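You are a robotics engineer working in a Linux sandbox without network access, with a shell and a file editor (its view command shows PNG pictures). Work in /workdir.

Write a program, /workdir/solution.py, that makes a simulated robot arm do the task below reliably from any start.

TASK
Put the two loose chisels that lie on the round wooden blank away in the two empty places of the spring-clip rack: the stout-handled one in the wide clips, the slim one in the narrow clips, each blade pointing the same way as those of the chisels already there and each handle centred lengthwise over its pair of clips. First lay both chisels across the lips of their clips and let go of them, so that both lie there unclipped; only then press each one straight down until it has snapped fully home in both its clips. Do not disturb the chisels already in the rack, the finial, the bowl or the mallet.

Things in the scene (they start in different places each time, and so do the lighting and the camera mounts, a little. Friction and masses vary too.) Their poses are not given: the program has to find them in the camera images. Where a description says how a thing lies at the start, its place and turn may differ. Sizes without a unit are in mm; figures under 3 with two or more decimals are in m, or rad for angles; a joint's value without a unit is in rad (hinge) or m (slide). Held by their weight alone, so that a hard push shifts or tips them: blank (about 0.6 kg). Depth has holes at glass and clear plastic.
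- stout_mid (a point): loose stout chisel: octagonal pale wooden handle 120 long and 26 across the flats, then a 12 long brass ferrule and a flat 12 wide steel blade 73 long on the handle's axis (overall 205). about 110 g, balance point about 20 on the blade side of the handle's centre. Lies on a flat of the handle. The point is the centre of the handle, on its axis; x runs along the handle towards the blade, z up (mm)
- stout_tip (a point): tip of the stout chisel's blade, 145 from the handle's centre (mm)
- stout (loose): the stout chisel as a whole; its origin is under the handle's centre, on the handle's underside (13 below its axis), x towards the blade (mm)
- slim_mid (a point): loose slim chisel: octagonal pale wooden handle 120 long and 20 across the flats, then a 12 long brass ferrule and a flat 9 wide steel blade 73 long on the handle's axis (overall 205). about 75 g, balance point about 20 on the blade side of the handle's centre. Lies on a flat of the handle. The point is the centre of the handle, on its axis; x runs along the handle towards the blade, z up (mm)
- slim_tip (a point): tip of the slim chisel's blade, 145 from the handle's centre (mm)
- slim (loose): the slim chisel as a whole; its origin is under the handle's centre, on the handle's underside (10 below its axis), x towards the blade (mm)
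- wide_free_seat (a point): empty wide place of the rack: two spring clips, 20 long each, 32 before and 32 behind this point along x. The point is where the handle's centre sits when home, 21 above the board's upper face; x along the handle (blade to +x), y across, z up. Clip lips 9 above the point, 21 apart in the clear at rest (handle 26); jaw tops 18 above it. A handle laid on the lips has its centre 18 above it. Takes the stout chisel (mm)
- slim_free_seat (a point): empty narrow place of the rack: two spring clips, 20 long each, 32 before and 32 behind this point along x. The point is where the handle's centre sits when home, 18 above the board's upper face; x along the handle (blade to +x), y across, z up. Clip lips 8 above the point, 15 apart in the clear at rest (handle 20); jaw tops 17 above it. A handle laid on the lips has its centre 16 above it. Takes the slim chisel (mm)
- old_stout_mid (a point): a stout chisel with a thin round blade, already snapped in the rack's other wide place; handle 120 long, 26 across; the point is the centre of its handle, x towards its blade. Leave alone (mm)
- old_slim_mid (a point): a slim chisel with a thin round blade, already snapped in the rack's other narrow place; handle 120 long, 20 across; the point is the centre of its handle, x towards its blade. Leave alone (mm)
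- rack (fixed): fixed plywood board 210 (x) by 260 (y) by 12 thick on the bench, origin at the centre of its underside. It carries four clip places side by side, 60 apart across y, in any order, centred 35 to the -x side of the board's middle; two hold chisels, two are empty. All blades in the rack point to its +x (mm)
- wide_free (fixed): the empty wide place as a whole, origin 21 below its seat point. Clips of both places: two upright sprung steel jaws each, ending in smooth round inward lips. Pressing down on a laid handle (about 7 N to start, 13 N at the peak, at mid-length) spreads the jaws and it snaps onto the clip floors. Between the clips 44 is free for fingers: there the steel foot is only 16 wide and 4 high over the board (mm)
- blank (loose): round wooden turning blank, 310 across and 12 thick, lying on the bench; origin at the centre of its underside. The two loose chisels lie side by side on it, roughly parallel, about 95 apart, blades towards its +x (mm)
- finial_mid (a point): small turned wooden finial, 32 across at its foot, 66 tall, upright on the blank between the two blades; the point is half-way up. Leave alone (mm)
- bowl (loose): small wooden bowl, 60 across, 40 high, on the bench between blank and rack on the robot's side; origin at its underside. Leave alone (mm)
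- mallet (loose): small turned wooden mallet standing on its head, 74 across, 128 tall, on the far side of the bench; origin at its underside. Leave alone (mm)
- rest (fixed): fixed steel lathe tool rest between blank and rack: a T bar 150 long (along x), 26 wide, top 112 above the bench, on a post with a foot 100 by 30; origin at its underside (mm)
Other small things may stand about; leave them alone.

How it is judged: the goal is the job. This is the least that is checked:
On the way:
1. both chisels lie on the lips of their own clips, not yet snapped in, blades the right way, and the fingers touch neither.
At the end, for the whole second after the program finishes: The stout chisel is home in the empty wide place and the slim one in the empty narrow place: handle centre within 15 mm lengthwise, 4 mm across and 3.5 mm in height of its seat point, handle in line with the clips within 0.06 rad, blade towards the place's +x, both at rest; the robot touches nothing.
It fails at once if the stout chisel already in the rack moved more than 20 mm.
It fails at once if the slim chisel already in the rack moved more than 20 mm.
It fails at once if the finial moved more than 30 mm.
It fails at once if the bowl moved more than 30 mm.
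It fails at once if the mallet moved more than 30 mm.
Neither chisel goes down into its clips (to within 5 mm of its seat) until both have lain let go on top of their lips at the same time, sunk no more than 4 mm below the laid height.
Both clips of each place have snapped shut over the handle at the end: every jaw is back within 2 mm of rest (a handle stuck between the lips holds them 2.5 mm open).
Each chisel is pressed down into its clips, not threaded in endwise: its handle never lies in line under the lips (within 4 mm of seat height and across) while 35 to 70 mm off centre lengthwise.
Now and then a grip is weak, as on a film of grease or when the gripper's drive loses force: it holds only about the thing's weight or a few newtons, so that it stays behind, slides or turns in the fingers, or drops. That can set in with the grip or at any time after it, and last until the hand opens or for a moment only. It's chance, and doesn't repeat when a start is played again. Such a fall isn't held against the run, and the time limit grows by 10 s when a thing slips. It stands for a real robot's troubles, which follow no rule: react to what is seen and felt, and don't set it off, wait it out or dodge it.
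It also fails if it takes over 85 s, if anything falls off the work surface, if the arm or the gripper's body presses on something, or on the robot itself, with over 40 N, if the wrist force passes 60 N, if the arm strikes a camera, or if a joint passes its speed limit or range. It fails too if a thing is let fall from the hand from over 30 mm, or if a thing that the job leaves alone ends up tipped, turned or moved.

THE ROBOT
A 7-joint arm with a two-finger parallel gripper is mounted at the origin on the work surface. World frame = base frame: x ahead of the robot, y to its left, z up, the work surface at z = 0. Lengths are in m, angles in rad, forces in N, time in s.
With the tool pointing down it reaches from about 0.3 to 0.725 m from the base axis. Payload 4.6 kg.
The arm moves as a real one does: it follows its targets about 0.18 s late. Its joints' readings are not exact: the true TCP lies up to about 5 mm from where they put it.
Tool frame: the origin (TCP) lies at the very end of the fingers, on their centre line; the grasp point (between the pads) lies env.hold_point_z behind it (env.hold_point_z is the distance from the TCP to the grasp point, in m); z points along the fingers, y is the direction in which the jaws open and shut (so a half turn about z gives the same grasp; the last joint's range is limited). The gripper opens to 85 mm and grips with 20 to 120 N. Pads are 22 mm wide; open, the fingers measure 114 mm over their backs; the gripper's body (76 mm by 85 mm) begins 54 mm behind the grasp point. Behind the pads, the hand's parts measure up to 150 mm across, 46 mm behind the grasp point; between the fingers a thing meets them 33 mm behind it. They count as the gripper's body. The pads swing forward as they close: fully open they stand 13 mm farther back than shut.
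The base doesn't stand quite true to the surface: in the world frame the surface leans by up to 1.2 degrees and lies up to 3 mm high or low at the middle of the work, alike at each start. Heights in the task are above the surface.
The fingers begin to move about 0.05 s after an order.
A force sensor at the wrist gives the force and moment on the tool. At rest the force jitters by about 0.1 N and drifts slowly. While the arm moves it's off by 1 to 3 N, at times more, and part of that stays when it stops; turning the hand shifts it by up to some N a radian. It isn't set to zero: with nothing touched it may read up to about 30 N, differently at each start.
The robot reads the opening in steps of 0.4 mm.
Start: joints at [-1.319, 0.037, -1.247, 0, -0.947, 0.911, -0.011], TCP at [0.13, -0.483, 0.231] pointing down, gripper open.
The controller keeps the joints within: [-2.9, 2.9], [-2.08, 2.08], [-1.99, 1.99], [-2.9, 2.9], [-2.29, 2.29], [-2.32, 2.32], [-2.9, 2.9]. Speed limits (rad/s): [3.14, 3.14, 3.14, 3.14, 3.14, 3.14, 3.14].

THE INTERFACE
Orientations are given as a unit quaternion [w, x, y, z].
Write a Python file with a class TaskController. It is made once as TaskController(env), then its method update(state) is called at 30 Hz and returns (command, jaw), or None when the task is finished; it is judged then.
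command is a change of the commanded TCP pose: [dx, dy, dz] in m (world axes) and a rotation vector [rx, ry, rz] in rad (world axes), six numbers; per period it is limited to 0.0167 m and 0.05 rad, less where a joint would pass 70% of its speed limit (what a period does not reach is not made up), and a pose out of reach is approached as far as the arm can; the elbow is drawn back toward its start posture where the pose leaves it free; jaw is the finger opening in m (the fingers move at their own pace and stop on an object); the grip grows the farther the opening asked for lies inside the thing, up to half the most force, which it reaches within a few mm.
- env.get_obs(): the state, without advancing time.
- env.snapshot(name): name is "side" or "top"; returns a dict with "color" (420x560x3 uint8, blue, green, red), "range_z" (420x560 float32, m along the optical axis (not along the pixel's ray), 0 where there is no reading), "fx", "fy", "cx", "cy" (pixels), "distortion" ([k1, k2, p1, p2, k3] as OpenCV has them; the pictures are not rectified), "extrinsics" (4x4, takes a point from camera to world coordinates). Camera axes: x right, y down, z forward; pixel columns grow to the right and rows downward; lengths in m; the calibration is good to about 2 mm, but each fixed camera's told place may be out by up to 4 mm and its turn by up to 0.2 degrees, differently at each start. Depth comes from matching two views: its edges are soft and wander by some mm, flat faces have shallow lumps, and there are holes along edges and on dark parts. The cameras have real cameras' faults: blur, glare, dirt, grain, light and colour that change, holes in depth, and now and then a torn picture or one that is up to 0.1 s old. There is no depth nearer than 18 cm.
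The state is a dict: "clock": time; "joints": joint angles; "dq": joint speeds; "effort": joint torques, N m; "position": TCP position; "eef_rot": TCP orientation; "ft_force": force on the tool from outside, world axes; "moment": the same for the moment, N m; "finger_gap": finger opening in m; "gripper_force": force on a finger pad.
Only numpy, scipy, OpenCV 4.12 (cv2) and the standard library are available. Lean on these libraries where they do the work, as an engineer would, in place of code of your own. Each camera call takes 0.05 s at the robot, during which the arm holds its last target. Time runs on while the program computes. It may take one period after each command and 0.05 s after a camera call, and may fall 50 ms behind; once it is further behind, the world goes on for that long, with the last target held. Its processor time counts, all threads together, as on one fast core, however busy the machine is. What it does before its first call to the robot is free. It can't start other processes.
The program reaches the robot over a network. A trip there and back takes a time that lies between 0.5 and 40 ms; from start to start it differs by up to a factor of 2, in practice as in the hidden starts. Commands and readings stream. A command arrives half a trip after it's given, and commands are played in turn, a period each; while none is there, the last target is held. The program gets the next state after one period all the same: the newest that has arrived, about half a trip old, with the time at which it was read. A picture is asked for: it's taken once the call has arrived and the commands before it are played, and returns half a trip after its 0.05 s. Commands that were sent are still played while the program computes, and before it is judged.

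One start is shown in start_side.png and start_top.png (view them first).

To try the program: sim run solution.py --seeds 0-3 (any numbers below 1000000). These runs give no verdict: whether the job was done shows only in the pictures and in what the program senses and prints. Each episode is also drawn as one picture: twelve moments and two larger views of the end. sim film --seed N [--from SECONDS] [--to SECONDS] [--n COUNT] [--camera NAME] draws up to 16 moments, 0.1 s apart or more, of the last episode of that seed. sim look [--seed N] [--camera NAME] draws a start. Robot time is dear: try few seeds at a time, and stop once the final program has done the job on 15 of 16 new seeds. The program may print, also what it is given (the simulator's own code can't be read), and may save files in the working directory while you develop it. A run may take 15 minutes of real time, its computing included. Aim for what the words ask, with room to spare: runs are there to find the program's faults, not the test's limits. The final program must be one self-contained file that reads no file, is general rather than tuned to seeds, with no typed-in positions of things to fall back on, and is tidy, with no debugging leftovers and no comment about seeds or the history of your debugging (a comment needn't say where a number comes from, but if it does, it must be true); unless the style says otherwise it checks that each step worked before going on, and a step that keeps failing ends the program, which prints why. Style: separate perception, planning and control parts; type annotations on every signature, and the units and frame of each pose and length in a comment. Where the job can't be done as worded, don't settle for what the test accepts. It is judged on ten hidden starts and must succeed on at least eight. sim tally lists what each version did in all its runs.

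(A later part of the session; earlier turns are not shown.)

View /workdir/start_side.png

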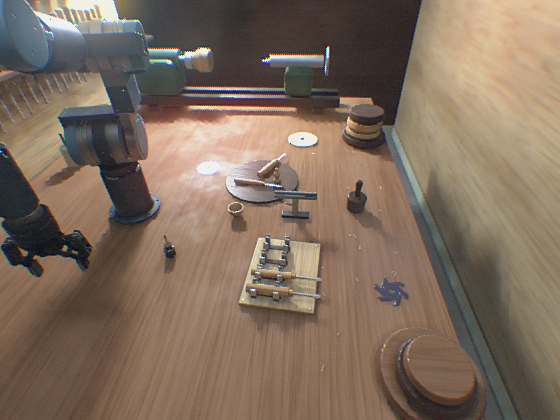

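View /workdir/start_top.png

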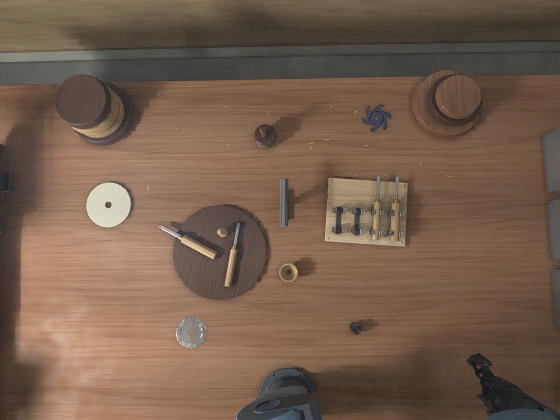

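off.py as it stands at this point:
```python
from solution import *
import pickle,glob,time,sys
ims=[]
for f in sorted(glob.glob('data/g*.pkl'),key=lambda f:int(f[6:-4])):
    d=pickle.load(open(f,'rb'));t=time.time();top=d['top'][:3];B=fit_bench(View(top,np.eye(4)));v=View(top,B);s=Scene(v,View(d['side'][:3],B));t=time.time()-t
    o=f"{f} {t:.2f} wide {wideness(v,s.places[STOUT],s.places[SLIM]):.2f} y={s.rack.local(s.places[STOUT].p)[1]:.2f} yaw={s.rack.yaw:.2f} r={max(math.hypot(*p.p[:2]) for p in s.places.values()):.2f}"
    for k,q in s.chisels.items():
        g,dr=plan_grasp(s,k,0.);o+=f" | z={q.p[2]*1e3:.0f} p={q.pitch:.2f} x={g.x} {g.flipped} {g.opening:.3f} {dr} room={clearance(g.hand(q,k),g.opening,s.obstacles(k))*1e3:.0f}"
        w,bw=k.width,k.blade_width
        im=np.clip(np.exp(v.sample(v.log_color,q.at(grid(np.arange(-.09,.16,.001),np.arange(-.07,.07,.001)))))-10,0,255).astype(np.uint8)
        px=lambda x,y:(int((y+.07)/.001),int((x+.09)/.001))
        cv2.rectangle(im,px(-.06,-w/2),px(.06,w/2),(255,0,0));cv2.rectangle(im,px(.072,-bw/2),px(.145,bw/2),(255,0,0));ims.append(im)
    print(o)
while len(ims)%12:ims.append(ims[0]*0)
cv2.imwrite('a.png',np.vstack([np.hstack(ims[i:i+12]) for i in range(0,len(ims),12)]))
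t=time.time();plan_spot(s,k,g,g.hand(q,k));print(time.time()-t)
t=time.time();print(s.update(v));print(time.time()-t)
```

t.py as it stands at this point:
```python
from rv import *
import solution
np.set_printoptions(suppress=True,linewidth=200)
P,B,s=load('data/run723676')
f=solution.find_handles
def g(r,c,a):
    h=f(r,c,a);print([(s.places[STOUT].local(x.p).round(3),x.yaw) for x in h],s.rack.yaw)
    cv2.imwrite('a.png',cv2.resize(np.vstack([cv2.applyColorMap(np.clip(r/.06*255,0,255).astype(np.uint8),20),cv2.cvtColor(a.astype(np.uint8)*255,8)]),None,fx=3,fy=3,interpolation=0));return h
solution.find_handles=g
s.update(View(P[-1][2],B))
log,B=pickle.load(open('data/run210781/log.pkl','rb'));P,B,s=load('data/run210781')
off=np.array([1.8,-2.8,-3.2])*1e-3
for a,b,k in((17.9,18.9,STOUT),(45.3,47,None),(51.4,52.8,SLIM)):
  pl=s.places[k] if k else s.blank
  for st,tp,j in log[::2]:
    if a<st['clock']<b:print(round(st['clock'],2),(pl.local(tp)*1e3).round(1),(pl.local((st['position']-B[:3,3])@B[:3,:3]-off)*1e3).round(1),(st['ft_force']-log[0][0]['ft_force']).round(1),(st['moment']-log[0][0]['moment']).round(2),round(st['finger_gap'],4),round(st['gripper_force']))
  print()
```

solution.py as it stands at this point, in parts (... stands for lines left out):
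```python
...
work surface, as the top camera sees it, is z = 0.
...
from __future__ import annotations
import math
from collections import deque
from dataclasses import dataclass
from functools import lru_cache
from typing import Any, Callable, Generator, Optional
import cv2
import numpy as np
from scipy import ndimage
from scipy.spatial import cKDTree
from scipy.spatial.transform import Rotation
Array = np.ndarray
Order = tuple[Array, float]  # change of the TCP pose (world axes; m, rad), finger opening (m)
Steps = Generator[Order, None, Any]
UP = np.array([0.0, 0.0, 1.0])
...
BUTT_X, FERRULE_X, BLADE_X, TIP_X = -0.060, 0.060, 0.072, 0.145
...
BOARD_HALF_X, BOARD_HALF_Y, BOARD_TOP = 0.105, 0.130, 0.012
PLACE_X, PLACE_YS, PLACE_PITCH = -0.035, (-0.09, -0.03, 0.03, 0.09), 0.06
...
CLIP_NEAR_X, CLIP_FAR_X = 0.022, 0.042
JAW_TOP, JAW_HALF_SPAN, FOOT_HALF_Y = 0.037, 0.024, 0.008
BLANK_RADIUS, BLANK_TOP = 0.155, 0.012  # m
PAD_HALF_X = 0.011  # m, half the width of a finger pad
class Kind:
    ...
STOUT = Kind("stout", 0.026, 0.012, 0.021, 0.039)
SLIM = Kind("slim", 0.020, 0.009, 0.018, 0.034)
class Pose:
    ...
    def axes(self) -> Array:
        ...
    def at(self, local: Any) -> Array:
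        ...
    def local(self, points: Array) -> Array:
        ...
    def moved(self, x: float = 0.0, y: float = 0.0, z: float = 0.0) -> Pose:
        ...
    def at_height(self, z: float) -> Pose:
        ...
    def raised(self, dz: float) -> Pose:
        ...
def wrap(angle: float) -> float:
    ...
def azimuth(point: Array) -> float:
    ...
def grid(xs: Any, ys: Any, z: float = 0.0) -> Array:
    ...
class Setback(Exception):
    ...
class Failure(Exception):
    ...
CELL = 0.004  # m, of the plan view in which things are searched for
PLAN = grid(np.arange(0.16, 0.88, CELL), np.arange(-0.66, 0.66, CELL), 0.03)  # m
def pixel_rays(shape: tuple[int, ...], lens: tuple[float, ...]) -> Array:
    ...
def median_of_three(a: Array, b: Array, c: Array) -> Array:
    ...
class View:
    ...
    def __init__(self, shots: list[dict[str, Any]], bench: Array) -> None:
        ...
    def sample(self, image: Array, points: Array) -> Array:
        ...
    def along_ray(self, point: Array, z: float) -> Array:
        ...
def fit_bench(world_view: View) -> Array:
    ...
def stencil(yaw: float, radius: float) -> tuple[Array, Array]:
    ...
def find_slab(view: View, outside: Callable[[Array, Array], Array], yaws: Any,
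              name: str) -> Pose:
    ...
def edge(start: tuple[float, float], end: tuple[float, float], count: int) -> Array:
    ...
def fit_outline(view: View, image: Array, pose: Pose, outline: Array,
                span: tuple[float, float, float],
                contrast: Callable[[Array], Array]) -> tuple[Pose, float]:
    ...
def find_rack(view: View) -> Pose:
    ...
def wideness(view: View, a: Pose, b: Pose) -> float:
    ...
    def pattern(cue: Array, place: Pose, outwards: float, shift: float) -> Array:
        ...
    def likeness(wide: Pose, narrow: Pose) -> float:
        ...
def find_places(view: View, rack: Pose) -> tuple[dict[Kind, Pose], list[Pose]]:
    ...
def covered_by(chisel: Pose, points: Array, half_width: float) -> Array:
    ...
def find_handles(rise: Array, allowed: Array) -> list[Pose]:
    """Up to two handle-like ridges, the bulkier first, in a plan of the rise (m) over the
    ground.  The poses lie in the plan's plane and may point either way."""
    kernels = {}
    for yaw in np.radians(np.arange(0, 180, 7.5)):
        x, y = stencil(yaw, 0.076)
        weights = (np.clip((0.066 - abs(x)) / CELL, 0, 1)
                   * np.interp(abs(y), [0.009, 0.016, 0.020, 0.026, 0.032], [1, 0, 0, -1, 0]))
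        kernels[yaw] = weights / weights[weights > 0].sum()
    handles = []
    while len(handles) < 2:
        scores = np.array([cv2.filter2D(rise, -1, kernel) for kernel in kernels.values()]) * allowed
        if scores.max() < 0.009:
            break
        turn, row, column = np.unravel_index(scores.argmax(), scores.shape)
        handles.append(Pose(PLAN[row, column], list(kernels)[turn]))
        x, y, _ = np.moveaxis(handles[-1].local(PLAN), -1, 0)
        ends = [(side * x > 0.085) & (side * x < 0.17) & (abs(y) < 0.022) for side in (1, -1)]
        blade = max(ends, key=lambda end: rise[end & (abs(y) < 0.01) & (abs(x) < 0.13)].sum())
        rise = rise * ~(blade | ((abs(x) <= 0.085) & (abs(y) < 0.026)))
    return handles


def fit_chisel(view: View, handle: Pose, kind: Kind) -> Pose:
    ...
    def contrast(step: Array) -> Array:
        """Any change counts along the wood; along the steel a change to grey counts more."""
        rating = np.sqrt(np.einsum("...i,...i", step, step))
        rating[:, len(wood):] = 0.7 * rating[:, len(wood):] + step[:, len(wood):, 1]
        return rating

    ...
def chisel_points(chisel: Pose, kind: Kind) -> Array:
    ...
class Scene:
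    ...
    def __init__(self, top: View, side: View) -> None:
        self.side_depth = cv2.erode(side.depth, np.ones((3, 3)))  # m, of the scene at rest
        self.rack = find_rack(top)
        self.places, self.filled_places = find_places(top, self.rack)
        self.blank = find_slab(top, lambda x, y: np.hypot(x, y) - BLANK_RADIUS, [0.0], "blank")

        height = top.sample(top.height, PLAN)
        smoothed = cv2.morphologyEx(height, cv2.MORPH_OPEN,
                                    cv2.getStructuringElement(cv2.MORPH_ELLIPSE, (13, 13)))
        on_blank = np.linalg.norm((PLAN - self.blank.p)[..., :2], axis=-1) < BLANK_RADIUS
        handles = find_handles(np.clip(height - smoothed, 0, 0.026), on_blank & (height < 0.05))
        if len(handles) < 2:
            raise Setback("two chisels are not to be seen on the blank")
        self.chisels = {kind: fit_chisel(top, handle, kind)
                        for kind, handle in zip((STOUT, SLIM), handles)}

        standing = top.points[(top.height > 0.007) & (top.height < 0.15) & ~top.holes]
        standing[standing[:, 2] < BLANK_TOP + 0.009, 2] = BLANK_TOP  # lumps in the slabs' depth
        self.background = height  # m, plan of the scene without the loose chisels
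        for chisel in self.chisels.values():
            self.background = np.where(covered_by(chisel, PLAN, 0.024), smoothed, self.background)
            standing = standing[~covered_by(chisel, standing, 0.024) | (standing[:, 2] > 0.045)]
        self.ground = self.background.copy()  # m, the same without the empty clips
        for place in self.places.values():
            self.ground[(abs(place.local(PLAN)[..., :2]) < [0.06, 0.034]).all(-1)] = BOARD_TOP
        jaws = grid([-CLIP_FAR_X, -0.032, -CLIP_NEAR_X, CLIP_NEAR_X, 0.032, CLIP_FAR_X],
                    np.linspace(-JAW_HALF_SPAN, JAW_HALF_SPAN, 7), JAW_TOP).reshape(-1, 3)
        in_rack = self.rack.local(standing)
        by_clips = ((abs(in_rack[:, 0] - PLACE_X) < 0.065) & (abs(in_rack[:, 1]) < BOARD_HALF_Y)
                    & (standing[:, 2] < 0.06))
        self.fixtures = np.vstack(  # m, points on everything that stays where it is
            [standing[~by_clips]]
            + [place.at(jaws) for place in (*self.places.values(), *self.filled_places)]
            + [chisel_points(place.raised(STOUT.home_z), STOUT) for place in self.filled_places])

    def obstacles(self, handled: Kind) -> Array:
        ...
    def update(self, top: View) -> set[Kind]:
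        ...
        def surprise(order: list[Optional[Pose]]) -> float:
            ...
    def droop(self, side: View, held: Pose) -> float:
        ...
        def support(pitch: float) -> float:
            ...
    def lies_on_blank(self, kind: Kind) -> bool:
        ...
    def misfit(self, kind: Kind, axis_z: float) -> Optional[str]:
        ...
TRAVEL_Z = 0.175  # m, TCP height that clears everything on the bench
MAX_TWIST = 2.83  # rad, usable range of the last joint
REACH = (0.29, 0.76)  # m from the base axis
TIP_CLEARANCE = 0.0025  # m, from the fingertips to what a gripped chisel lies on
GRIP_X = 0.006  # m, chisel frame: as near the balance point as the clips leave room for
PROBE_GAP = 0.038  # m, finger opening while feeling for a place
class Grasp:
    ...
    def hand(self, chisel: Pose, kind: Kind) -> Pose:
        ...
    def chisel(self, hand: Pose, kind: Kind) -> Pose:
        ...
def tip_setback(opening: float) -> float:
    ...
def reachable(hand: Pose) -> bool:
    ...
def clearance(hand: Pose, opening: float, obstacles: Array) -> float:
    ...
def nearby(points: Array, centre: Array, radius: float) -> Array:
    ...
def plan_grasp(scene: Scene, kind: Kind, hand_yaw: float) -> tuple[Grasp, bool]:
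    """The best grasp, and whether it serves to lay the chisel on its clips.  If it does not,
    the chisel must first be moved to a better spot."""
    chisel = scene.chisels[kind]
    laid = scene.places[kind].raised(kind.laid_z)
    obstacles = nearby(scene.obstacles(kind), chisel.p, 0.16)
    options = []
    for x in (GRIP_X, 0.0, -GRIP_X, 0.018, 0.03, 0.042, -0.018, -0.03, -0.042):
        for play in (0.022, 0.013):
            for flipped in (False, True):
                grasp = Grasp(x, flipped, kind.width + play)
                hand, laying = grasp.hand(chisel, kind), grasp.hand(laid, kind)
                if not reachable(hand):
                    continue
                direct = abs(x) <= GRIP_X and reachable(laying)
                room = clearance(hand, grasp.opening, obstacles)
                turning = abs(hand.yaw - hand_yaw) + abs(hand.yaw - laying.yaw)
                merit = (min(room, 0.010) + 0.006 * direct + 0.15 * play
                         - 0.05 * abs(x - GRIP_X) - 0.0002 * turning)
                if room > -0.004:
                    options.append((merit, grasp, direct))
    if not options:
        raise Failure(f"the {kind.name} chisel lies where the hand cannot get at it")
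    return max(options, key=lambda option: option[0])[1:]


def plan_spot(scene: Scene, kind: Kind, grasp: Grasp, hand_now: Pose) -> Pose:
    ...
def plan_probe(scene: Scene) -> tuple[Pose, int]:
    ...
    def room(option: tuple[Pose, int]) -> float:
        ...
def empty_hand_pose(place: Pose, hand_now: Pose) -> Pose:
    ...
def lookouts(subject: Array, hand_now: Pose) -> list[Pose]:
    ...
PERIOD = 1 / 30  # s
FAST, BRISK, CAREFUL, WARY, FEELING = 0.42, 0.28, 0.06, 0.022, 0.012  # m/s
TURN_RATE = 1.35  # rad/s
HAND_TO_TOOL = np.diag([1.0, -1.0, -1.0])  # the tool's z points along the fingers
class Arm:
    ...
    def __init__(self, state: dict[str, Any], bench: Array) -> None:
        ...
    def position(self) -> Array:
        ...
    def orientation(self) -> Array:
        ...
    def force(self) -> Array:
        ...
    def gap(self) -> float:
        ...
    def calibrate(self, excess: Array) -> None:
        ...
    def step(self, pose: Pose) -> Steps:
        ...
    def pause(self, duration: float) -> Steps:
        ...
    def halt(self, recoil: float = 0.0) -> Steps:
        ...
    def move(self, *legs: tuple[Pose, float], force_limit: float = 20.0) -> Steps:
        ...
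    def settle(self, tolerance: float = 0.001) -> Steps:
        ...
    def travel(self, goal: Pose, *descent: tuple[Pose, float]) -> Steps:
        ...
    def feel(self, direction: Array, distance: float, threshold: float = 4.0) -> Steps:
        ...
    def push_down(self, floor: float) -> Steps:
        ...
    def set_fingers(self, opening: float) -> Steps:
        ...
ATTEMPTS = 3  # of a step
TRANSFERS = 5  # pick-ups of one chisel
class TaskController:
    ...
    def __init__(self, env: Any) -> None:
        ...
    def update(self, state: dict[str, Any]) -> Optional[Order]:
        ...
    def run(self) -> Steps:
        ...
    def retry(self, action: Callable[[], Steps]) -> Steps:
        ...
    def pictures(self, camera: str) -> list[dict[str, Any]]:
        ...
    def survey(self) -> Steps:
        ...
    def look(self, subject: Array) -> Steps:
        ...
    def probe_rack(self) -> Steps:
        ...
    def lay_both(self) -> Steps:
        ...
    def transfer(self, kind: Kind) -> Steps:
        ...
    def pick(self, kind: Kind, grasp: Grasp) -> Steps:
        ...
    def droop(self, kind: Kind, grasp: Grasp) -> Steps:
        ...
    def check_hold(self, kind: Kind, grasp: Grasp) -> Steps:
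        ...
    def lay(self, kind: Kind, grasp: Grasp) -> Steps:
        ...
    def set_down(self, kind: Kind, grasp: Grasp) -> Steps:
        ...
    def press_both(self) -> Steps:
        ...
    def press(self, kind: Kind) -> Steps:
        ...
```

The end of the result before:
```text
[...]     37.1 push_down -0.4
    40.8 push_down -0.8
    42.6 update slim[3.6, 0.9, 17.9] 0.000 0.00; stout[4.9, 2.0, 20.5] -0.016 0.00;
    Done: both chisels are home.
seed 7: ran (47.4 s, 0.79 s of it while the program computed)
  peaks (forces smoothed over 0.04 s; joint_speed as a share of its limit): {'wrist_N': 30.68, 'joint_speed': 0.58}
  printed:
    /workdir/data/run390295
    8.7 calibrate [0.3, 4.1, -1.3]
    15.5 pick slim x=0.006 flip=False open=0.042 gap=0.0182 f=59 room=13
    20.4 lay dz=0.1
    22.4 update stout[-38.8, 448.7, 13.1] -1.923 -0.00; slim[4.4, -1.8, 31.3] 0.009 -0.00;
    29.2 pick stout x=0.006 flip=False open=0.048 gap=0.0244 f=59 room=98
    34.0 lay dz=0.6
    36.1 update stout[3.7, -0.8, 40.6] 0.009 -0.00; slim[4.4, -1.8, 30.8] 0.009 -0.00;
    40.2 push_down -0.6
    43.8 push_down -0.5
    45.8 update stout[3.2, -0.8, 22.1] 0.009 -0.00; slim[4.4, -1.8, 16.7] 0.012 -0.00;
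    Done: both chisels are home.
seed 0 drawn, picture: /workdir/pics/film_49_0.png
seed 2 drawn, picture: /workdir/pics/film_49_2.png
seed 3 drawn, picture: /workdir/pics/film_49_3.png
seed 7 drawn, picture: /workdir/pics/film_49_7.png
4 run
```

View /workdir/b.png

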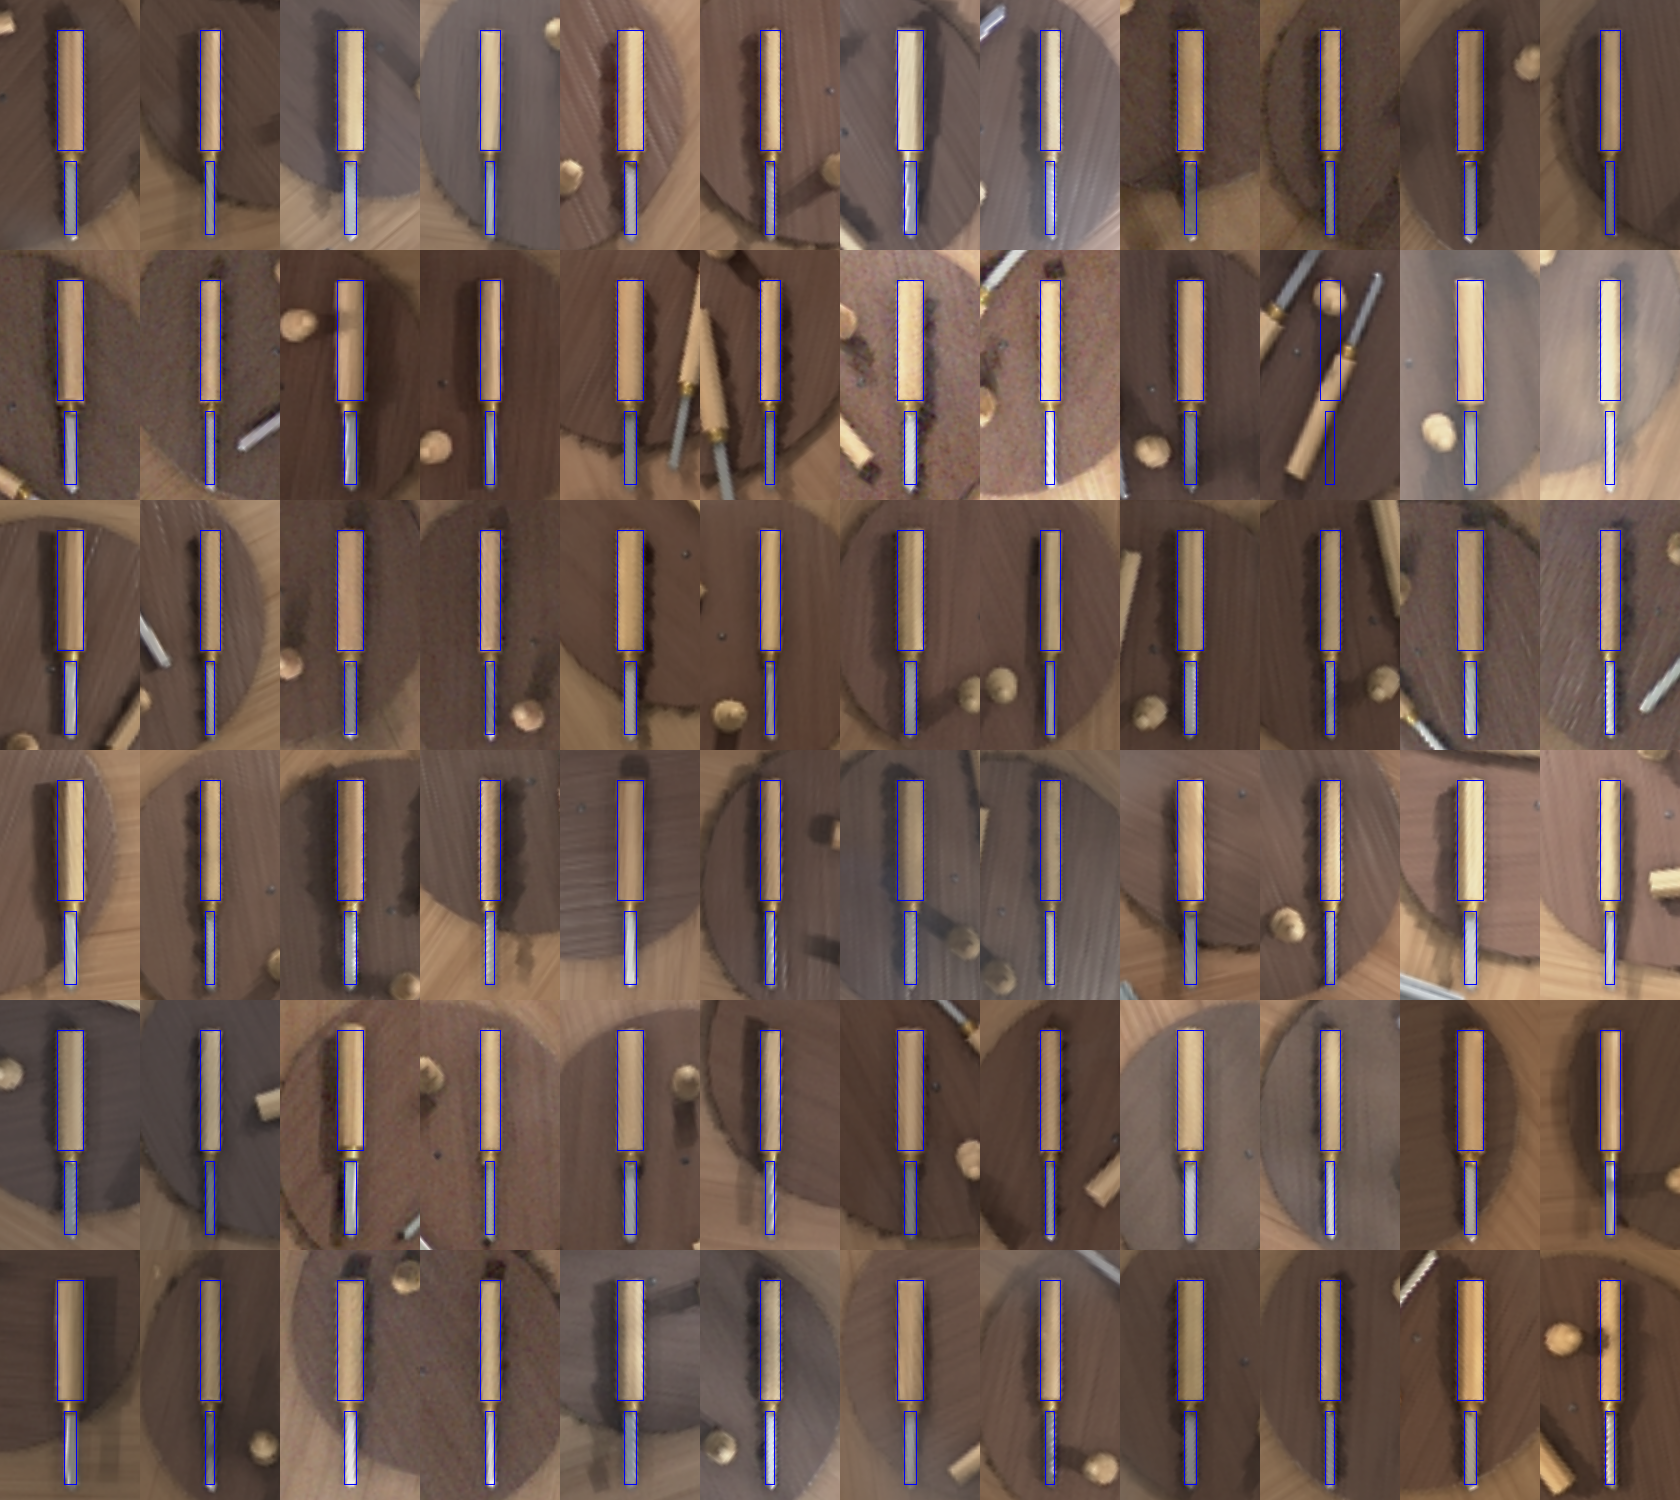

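```bash
cd /workdir; cat > rv.py <<'E'
from solution import *
import pickle,glob,sys
def load(d):
    P=[pickle.load(open(f,'rb')) for f in sorted(glob.glob(d+'/p*.pkl'))]
    B=fit_bench(View(P[0][2],np.eye(4)));return P,B,Scene(View(P[0][2],B),View(P[1][2],B))
if __name__=='__main__':
  ims=[]
  for d in (['data/run'+a for a in sys.argv[1:]] or sorted(glob.glob('data/run*'))):
    P,B,s=load(d);last={}
    for c,t,p,_ in P[2:]:
        if c!='top':continue
        v=View(p,B);seen=s.update(v)
        if len(seen)==2 and 0:pass
        print(d,round(t,1),' '.join(f"{k.name}{(s.places[k].local(s.chisels[k].p)*1e3).round(1)} {wrap(s.chisels[k].yaw-s.places[k].yaw):.3f} {s.chisels[k].pitch:.2f};" for k in (STOUT,SLIM) if k in seen))
        for k in seen:
            q=s.chisels[k]
            if s.lies_on_blank(k) or (k in last and math.dist(last[k],q.p)<.004):continue
            last[k]=q.p;w,bw=k.width,k.blade_width
            im=np.clip(np.exp(v.sample(v.log_color,q.at(grid(np.arange(-.09,.16,.0007),np.arange(-.045,.045,.0007)))))-10,0,255).astype(np.uint8)
            px=lambda x,y:(int((y+.045)/.0007),int((x+.09)/.0007))
            cv2.rectangle(im,px(-.06,-w/2),px(.06,w/2),(255,0,0));cv2.rectangle(im,px(.072,-bw/2),px(.145,bw/2),(255,0,0));ims.append(im)
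  while len(ims)%12:ims.append(ims[0]*0)
  cv2.imwrite('a.png',np.vstack([np.hstack(ims[i:i+12]) for i in range(0,len(ims),12)]))
E
python3 rv.py >/dev/null
```

View /workdir/a.png

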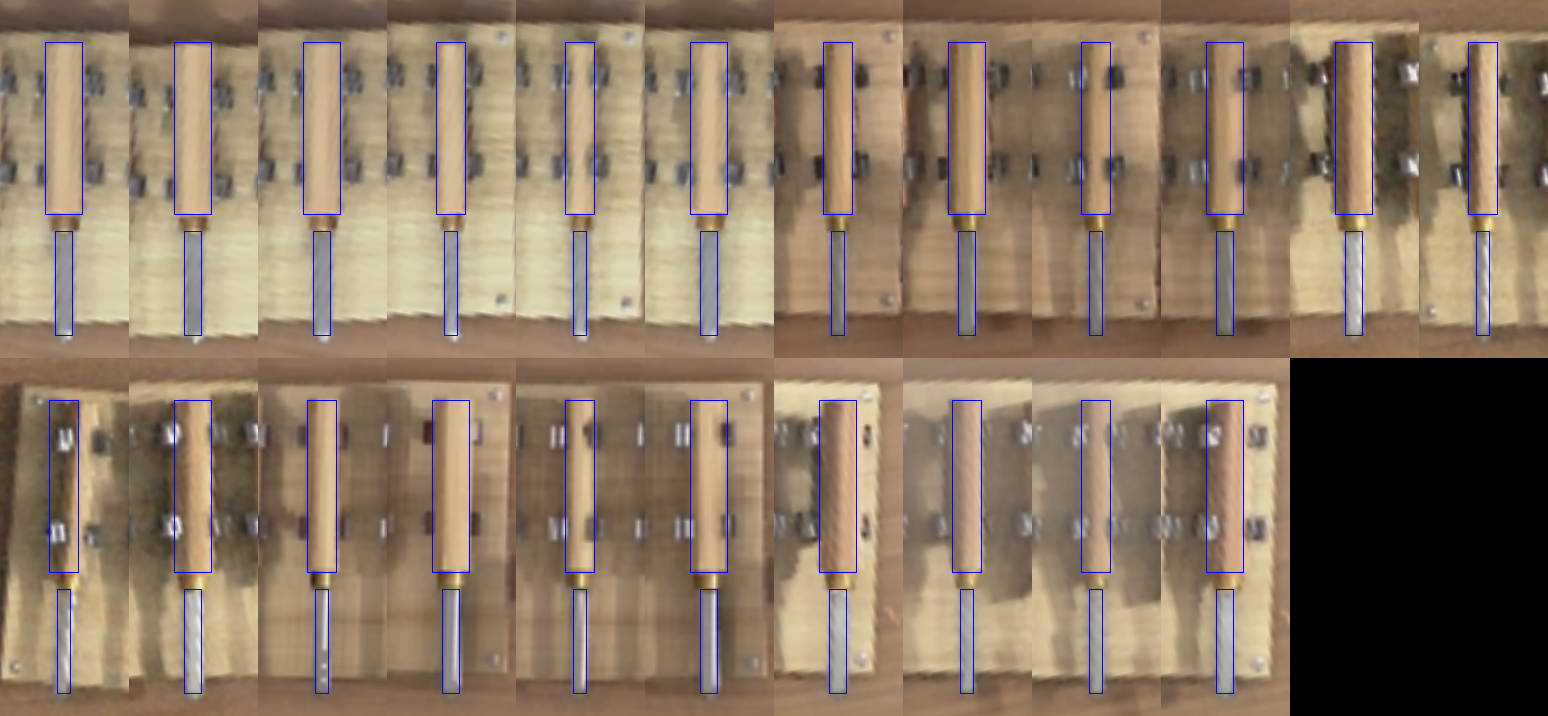

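```bash
cd /workdir; cat > e5.py <<'E'
exec(open('ed.py').read())
rep('    kernels = {}\n','        x, y, _ = np.moveaxis','''    yaws = np.radians(np.arange(0, 180, 7.5))

    def ridge_height(plan: Array, yaw: float) -> Array:
        """Rates the three thirds of a handle; the poorest of them counts most."""
        x, y = stencil(yaw, 0.04)
        weights = (np.clip((0.024 - abs(x)) / CELL, 0, 1)
                   * np.interp(abs(y), [0.009, 0.016, 0.020, 0.026, 0.032], [1, 0, 0, -1, 0]))
        middle = cv2.filter2D(plan, -1, weights / weights[weights > 0].sum())
        thirds = [middle] + [
            cv2.warpAffine(middle, np.array([[1, 0, s * math.sin(yaw)], [0, 1, s * math.cos(yaw)]]),
                           middle.shape[::-1]) for s in (-0.043 / CELL, 0.043 / CELL)]
        return (np.min(thirds, axis=0) + np.mean(thirds, axis=0)) / 2

    handles = []
    while len(handles) < 2:
        scores = np.array([ridge_height(rise, yaw) for yaw in yaws]) * allowed
        if scores.max() < 0.008:
            break
        turn, row, column = np.unravel_index(scores.argmax(), scores.shape)
        handles.append(Pose(PLAN[row, column], yaws[turn]))
''')
sub('''        handles = find_handles(np.clip(height - smoothed, 0, 0.026), on_blank & (height < 0.05))
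''','''        by_tall = cv2.dilate(height, np.ones((7, 7))) > 0.055
        handles = find_handles(np.clip(height - smoothed, 0, 0.03) * ~by_tall, on_blank)
''')
rep('        """Any change counts','        return rating','''        """Any change counts, but more so if the wood is bright and warm, and the steel grey."""
        brighter, greyer = step[..., 0], step[..., 1]
        rating = 0.7 * np.sqrt(np.einsum("...i,...i", step, step))
        rating[:, :len(wood)] += 0.4 * (brighter - greyer)[:, :len(wood)]
        rating[:, len(wood):] += greyer[:, len(wood):]
''')
sub("min(room, 0.010) + 0.006 * direct","min(room, 0.014) + 0.005 * direct")
open('solution.py','w').write(s)
E
python3 e5.py;  python3 off.py > o1.txt; cp a.png b.png; grep -c 'p=-\?0.00.*p=-\?0.00' o1.txt; grep 'False room' o1.txt; tail -1 o1.txt; python3 rv.py;  python3 mkdev.py; sim run dev.py --seeds 12-17
```

View /workdir/b.png

```text
35
data/g7.pkl 0.40 wide 1.83 y=0.09 yaw=0.12 r=0.71 | z=25 p=-0.00 x=0.03 True 0.048 False room=17 | z=19 p=0.00 x=0.006 False 0.042 True room=65
data/g9.pkl 0.39 wide 0.77 y=0.09 yaw=0.11 r=0.67 | z=23 p=-0.00 x=0.03 True 0.048 False room=22 | z=21 p=0.00 x=0.006 False 0.042 True room=33
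data/g778831.pkl 0.39 wide 1.55 y=0.03 yaw=-0.17 r=0.45 | z=24 p=-0.00 x=0.006 False 0.048 True room=78 | z=21 p=-0.00 x=0.006 True 0.042 False room=14
data/g792233.pkl 0.38 wide 0.91 y=0.03 yaw=0.08 r=0.66 | z=24 p=0.00 x=0.03 False 0.048 False room=14 | z=20 p=-0.00 x=-0.03 False 0.042 False room=24
data/g797998.pkl 0.38 wide 1.60 y=-0.09 yaw=-0.06 r=0.71 | z=25 p=-0.00 x=0.006 False 0.048 True room=39 | z=21 p=-0.00 x=0.042 False 0.042 False room=20
data/g835202.pkl 0.36 wide 1.82 y=0.03 yaw=0.18 r=0.57 | z=24 p=-0.00 x=0.042 False 0.048 False room=16 | z=21 p=0.00 x=0.006 False 0.042 True room=17
data/g2139894.pkl 0.38 wide 0.77 y=0.03 yaw=0.06 r=0.52 | z=24 p=0.00 x=0.006 False 0.048 True room=37 | z=19 p=-0.00 x=0.042 True 0.042 False room=14
0.18769502639770508
data/run210781 20.9 stout[-0.7 -1.2 37.8] 0.001 0.00; slim[ 39.6 518.4   9.2] 3.106 -0.00;
data/run210781 28.4 stout[-10.2  -0.9  38.1] -0.005 0.00; slim[ 39.5 518.3   9.6] 3.106 -0.00;
data/run210781 42.0 stout[ 0.5 -1.4 36.4] 0.001 0.00; slim[ 39.5 518.3   9.6] 3.106 -0.00;
data/run210781 54.7 stout[ 0.8 -1.  38.4] 0.001 0.00; slim[ 5.5 -1.4 32.1] -0.001 0.00;
data/run210781 63.9 stout[-0.2 -1.9 20.3] 0.005 0.00; slim[ 5.  -1.9 16.9] 0.005 0.00;
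data/run390295 22.4 stout[-38.8 448.9  13.4] -1.923 -0.00; slim[ 4.4 -1.6 31.3] 0.009 -0.00;
data/run390295 36.1 stout[ 3.7 -0.5 40.4] 0.006 -0.00; slim[ 4.8 -1.7 30.8] 0.009 -0.00;
data/run390295 45.8 stout[ 2.9  2.5 22.1] -0.022 -0.00; slim[ 4.8 -1.8 16.7] 0.012 -0.00;
data/run54030 21.7 stout[ 6.9  2.3 38.8] -0.012 -0.00; slim[  34.3 -485.2   11.6] -0.807 -0.00;
data/run54030 33.4 stout[ 6.9  2.  39.2] -0.012 -0.00; slim[-1.   1.1 32.3] -0.003 -0.00;
data/run54030 43.3 stout[ 4.8  2.1 20.8] -0.012 -0.00; slim[ 2.1  6.  18.8] -0.053 -0.00;
data/run658708 21.1 stout[ 48.7 408.7  12.3] -1.003 -0.00; slim[ 3.7 -0.2 32.3] 0.003 0.00;
data/run658708 33.2 stout[ 6.3 -0.3 39.2] 0.006 0.00; slim[ 3.7 -0.2 32.9] 0.003 0.00;
data/run658708 42.6 stout[ 5.  -0.3 21. ] 0.006 0.00; slim[ 3.9  0.9 17.9] 0.000 0.00;
data/run723676 23.2 stout[ 4.1  0.3 38.8] -0.005 -0.00; slim[  74.8 -544.5    9.8] -0.079 -0.00;
data/run723676 35.2 stout[ 4.4  0.  38.6] 0.001 -0.00; slim[ 5.3  1.4 33.4] -0.008 -0.00;
data/run723676 45.4 stout[ 3.9 -1.5 20.6] 0.014 -0.00; slim[ 4.1  1.5 18.1] -0.014 -0.00;
seed 12: ran (43.0 s, 0.92 s of it while the program computed)
  peaks (forces smoothed over 0.04 s; joint_speed as a share of its limit): {'wrist_N': 30.63, 'joint_speed': 0.58}
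  printed:
    /workdir/data/run563986
    8.0 calibrate [-1.0, -2.2, 1.5]
    14.2 pick stout x=0.006 flip=False open=0.048 gap=0.0244 f=59 room=39
    18.2 lay dz=0.7
    20.0 update stout[1.8, -0.4, 38.6] -0.000 -0.00; slim[49.0, 369.8, 10.3] 2.306 0.00;
    25.9 pick slim x=-0.006 flip=False open=0.042 gap=0.0182 f=59 room=15
    30.9 lay dz=0.2
    32.7 update stout[1.9, -0.4, 39.6] 0.003 -0.00; slim[0.2, -0.0, 31.9] -0.003 -0.00;
    36.4 push_down -0.4
    39.6 push_down -0.3
    41.3 update stout[2.3, -0.4, 21.4] 0.003 -0.00; slim[-0.7, -0.3, 16.7] -0.000 -0.00;
    Done: both chisels are home.
seed 13: ran (42.99 s, 0.94 s of it while the program computed)
  peaks (forces smoothed over 0.04 s; joint_speed as a share of its limit): {'wrist_N': 24.87, 'joint_speed': 0.41}
  printed:
    /workdir/data/run345063
    7.5 calibrate [-4.0, -0.4, 2.1]
    13.8 pick stout x=0.006 flip=False open=0.039 gap=0.0244 f=59 room=13
    18.2 lay dz=0.1
    20.0 update slim[60.1, 530.5, 9.0] 2.151 0.00; stout[-3.6, -0.2, 37.6] 0.003 -0.00;
    25.9 pick slim x=0.006 flip=False open=0.042 gap=0.0182 f=59 room=30
    30.7 lay dz=0.1
    32.6 update slim[-1.6, 0.4, 33.6] 0.000 0.00; stout[-3.6, -0.6, 37.4] 0.006 -0.00;
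    36.4 push_down -0.5
    39.5 push_down -0.4
    41.4 update slim[-1.8, 0.7, 19.3] -0.000 -0.00; stout[-2.6, -0.7, 19.6] 0.009 -0.00;
    Done: both chisels are home.
seed 14: ran (46.31 s, 0.99 s of it while the program computed)
  peaks (forces smoothed over 0.04 s; joint_speed as a share of its limit): {'wrist_N': 27.34, 'joint_speed': 0.58}
  printed:
    /workdir/data/run901303
    8.5 calibrate [-1.8, -1.2, -2.0]
    14.5 pick slim x=0.006 flip=False open=0.042 gap=0.0182 f=59 room=63
    18.8 lay dz=-0.2
    20.9 update stout[-30.6, 489.9, 13.4] -2.127 -0.00; slim[0.2, -0.6, 33.0] 0.001 0.00;
    28.0 pick stout x=0.006 flip=False open=0.048 gap=0.0244 f=59 room=36
    32.9 lay dz=0.6
    34.9 update stout[5.7, -1.0, 38.6] 0.001 0.00; slim[0.1, -0.5, 33.5] 0.001 0.00;
    39.0 push_down -0.4
    42.6 push_down -0.6
    44.7 update stout[4.0, -0.9, 21.6] 0.001 0.00; slim[-1.9, -0.8, 17.5] 0.005 0.00;
    Done: both chisels are home.
seed 15: ran (43.03 s, 0.91 s of it while the program computed)
  peaks (forces smoothed over 0.04 s; joint_speed as a share of its limit): {'wrist_N': 31.56, 'joint_speed': 0.32}
  printed:
    /workdir/data/run323702
    8.5 calibrate [0.1, 6.1, -5.1]
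    14.6 pick stout x=0.006 flip=False open=0.048 gap=0.0244 f=59 room=18
    18.5 lay dz=3.4
    20.6 update stout[3.9, 1.5, 37.4] -0.006 -0.00; slim[-81.0, -322.3, 8.8] -0.820 -0.00;
    25.5 pick slim x=0.006 flip=False open=0.042 gap=0.0182 f=59 room=61
    29.4 lay dz=2.5
    31.4 update stout[4.3, 1.4, 37.0] -0.003 -0.00; slim[4.5, 1.2, 31.0] 0.000 -0.00;
    35.7 push_down -0.5
    39.4 push_down -0.4
    41.4 update stout[3.1, 1.6, 19.6] -0.006 -0.00; slim[3.7, 1.0, 16.0] 0.000 -0.00;
    Done: both chisels are home.
seed 16: ran (57.21 s, 1.0 s of it while the program computed)
  peaks (forces smoothed over 0.04 s; joint_speed as a share of its limit): {'wrist_N': 25.28, 'joint_speed': 0.59}
  printed:
    /workdir/data/run797898
    8.1 calibrate [4.9, 6.3, 0.2]
    14.9 pick slim x=0.042 flip=False open=0.042 gap=0.0182 f=59 room=20
    19.5 update slim[-99.3, 604.2, 8.8] -2.030 -0.00; stout[-244.1, 699.7, 12.2] -1.454 -0.00;
    Picking up again: the slim chisel is off by -99 mm lengthwise, 604 mm across, -25 mm in height and -2.03 rad.
    25.1 pick slim x=0.006 flip=False open=0.042 gap=0.0182 f=59 room=17
    30.1 lay dz=0.6
    32.3 update slim[9.8, 0.0, 33.6] 0.002 0.00; stout[-244.3, 703.8, 12.2] -1.451 -0.00;
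    38.5 pick stout x=0.006 flip=False open=0.048 gap=0.0244 f=59 room=38
    43.5 lay dz=1.4
    45.8 update slim[9.9, -0.2, 32.9] 0.002 0.00; stout[9.2, -0.2, 38.5] 0.002 0.00;
    50.2 push_down -0.5
    53.4 push_down -0.3
    55.6 update slim[8.6, -0.7, 18.7] 0.002 0.00; stout[8.1, 0.0, 20.4] -0.011 0.00;
    Done: both chisels are home.
seed 17: ran (47.54 s, 0.92 s of it while the program computed)
  peaks (forces smoothed over 0.04 s; joint_speed as a share of its limit): {'wrist_N': 28.61, 'joint_speed': 0.63}
  printed:
    /workdir/data/run1832634
    10.1 calibrate [3.0, 0.4, -6.3]
    16.7 pick stout x=0.006 flip=True open=0.048 gap=0.0244 f=59 room=87
    21.3 lay dz=0.6
    23.5 update stout[2.8, 0.1, 38.6] -0.002 0.00; slim[-91.7, -553.4, 9.2] 0.618 0.00;
    29.4 pick slim x=0.006 flip=False open=0.042 gap=0.0182 f=59 room=91
    34.0 lay dz=-0.1
    36.1 update stout[2.8, 0.3, 38.6] -0.005 0.00; slim[3.1, 1.3, 33.2] -0.005 0.00;
    40.5 push_down -0.4
    43.8 push_down -0.2
    45.9 update stout[1.7, 0.4, 21.0] -0.005 0.00; slim[3.7, 1.1, 17.6] -0.008 -0.00;
    Done: both chisels are home.
seed 12 drawn, picture: /workdir/pics/film_55_12.png
seed 13 drawn, picture: /workdir/pics/film_55_13.png
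seed 14 drawn, picture: /workdir/pics/film_55_14.png
seed 15 drawn, picture: /workdir/pics/film_55_15.png
seed 16 drawn, picture: /workdir/pics/film_55_16.png
seed 17 drawn, picture: /workdir/pics/film_55_17.png
6 run
```

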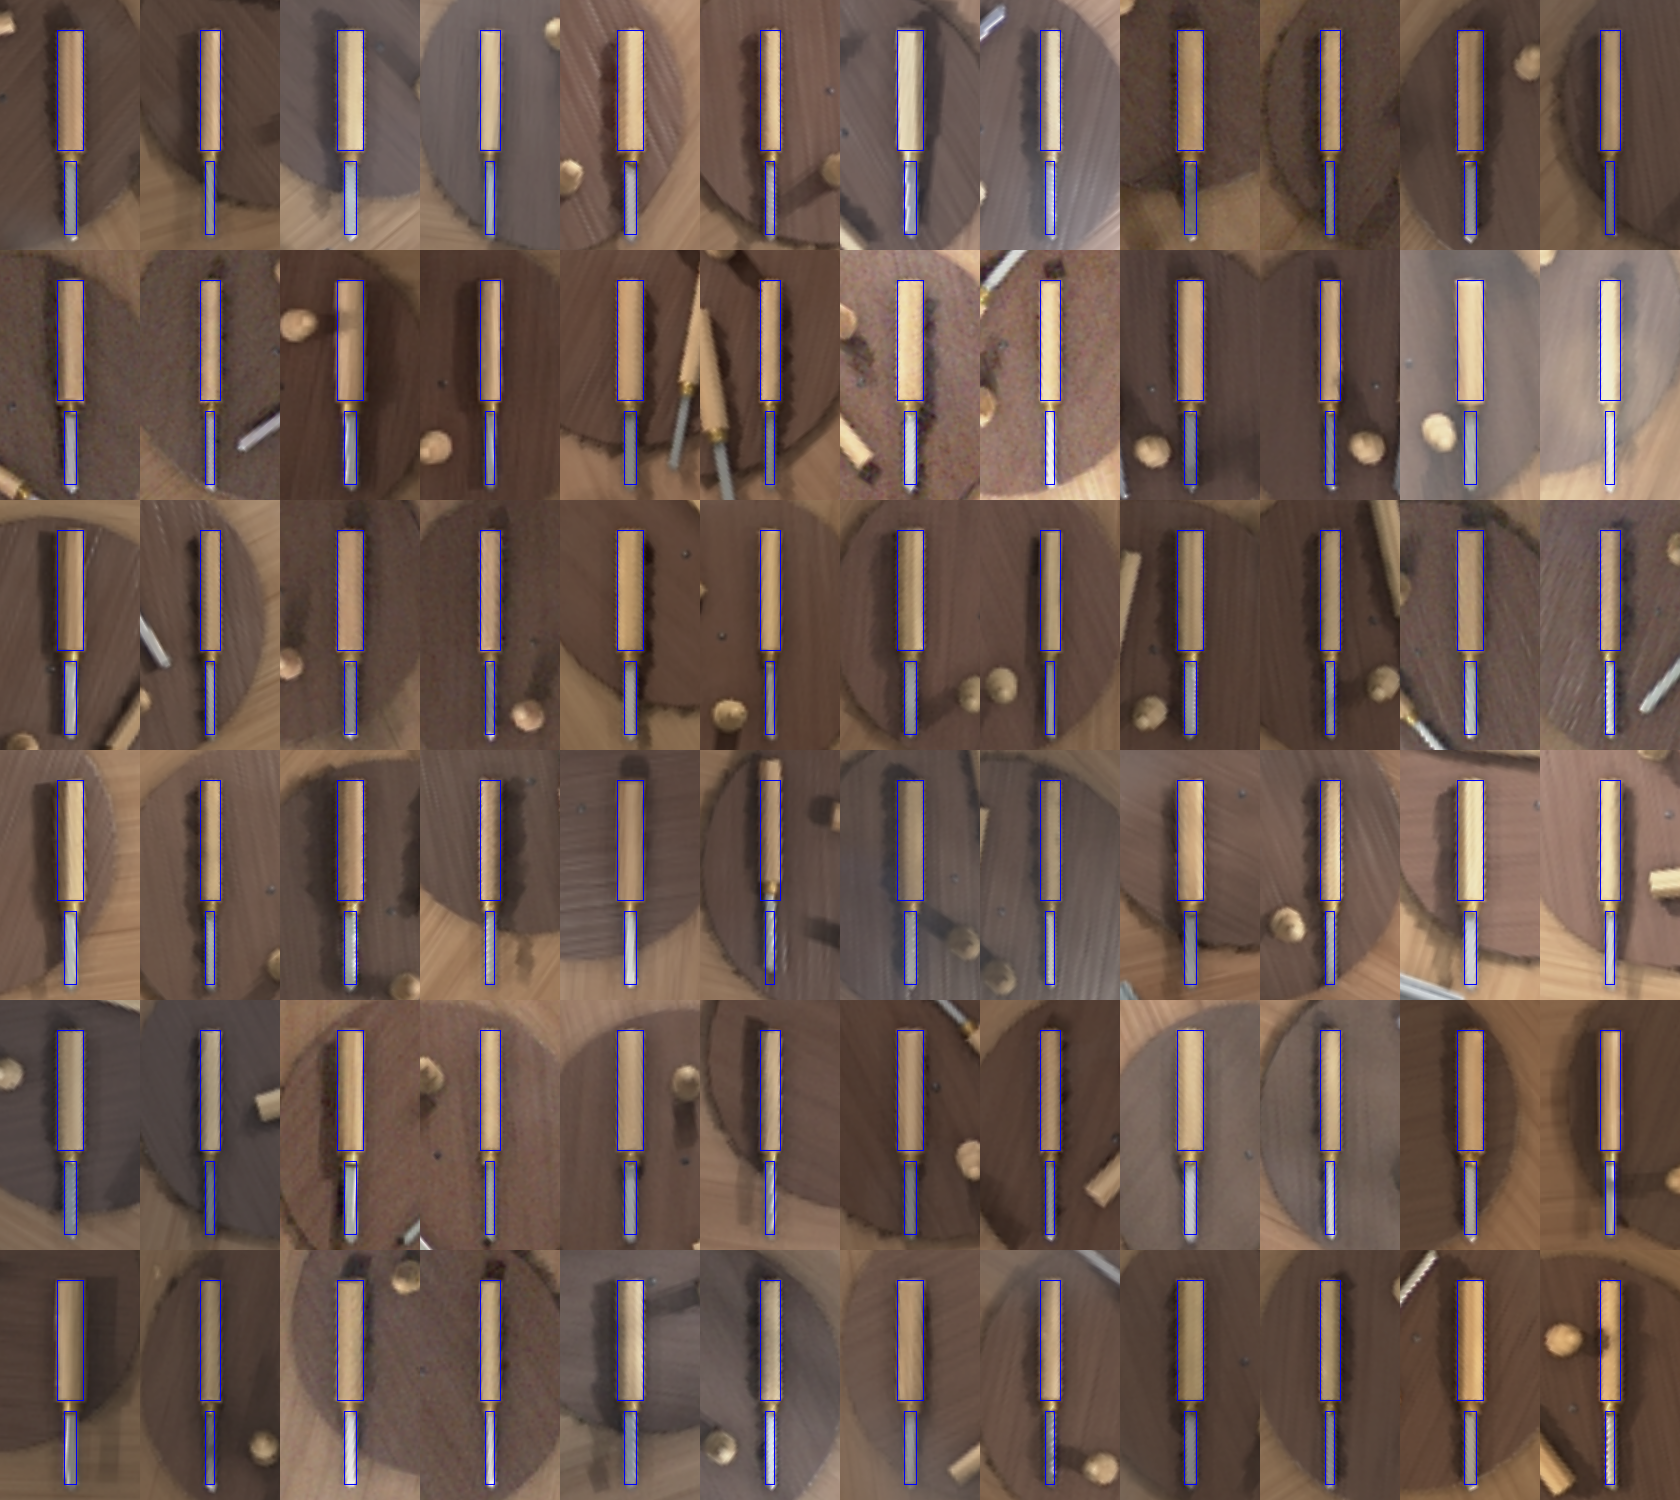

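```bash
cd /workdir; cat > t.py <<'E'
from rv import *
np.set_printoptions(suppress=True,linewidth=200,precision=2)
cal={723676:[-3.2,1.8],54030:[-4.4,-.4],658708:[-.4,5.3],390295:[.3,4.1],563986:[-1,-2.2],345063:[-4,-.4],901303:[-1.8,-1.2],323702:[.1,6.1],797898:[4.9,6.3],1832634:[3,.4],210781:[1.8,-2.8]}
rows=[]
for d,c in cal.items():
    P,B,s=load(f'data/run{d}');prev=dict(s.chisels);done=set()
    for cam,t,p,_ in P[2:]:
        if cam!='top':continue
        s.update(View(p,B))
        for k in (STOUT,SLIM):
            if s.lies_on_blank(k):prev[k]=s.chisels[k]
            elif k not in done:
                done.add(k);e=s.places[k].local(s.chisels[k].p)[0]*1e3;th=prev[k].yaw;u=np.array([math.cos(th),math.sin(th)]);D=(prev[k].p-s.places[k].p)[:2]
                rows.append([e,1,u[0],u[1],u@c,u@D,u[0]*D[1]-u[1]*D[0]]);print(d,k.name,np.array(rows[-1]))
R=np.array(rows)
for cols in([1],[1,2],[1,4],[1,5],[1,6],[1,2,3,4,5,6]):
    c=np.linalg.lstsq(R[:,cols],R[:,0],rcond=None)[0];print(cols,c,(R[:,cols]@c-R[:,0]).std())
E
python3 t.py; grep -v 'p=-\?0.00.*p=-\?0.00' o1.txt
```

```text
723676 stout [ 4.11  1.    0.44  0.9   0.19 -0.56 -0.13]
723676 slim [ 5.29  1.    0.96 -0.27 -3.57  0.12 -0.54]
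54030 stout [ 6.89  1.    0.45  0.89 -2.34 -0.45 -0.26]
54030 slim [-1.02  1.    0.57 -0.82 -2.16  0.37 -0.31]
658708 slim [ 3.73  1.    0.8  -0.59 -3.47 -0.31  0.29]
658708 stout [ 6.33  1.    0.57 -0.82 -4.6  -0.32  0.26]
390295 slim [ 4.37  1.   -0.6  -0.8  -3.46 -0.29 -0.14]
390295 stout [ 3.72  1.   -0.44 -0.9  -3.81 -0.41 -0.19]
563986 stout [ 1.85  1.    0.65 -0.76  1.01 -0.19  0.18]
563986 slim [ 0.2   1.   -0.57  0.82 -1.24  0.24 -0.28]
345063 stout [-3.6   1.    0.23  0.97 -1.32  0.4   0.11]
345063 slim [-1.64  1.   -0.46  0.89  1.5   0.41 -0.34]
901303 slim [ 0.18  1.    0.9   0.44 -2.15  0.12  0.42]
901303 stout [ 5.72  1.   -0.4  -0.92  1.82 -0.4  -0.28]
323702 stout [ 3.87  1.    0.71 -0.7  -4.22  0.16 -0.34]
323702 slim [ 4.45  1.    0.54 -0.84 -5.09  0.18 -0.28]
797898 slim [ 9.78  1.   -0.5  -0.87 -7.9  -0.5  -0.36]
797898 stout [ 9.19  1.    0.06 -1.   -6.   -0.73 -0.16]
1832634 stout [ 2.84  1.   -0.11 -0.99 -0.72  0.52 -0.15]
1832634 slim [ 3.07  1.    0.85  0.53  2.75 -0.4  -0.4 ]
210781 stout [-0.65  1.    0.78 -0.63  3.16 -0.32  0.32]
210781 slim [ 5.48  1.   -0.99 -0.15 -1.37 -0.02 -0.52]
[1] [3.37] 3.337017202548303
[1, 2] [ 3.56 -0.93] 3.291377713454803
[1, 4] [ 2.04 -0.68] 2.729457760251813
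[1, 5] [ 2.7  -6.23] 2.4815356135698425
[1, 6] [ 2.83 -3.85] 3.1678915679802366
[1, 2, 3, 4, 5, 6] [ 1.02  0.13 -0.81 -0.45 -5.8  -4.38] 1.4178086606095908
data/g588568.pkl 0.36 wide 1.59 y=-0.03 yaw=-0.17 r=0.65 | z=26 p=0.00 x=0.006 False 0.048 True room=55 | z=22 p=0.13 x=0.006 False 0.042 True room=23
0.025731563568115234
{Kind(name='stout', width=0.026, blade_width=0.012, home_z=0.021, laid_z=0.039), Kind(name='slim', width=0.02, blade_width=0.009, home_z=0.018, laid_z=0.034)}
0.18769502639770508
```

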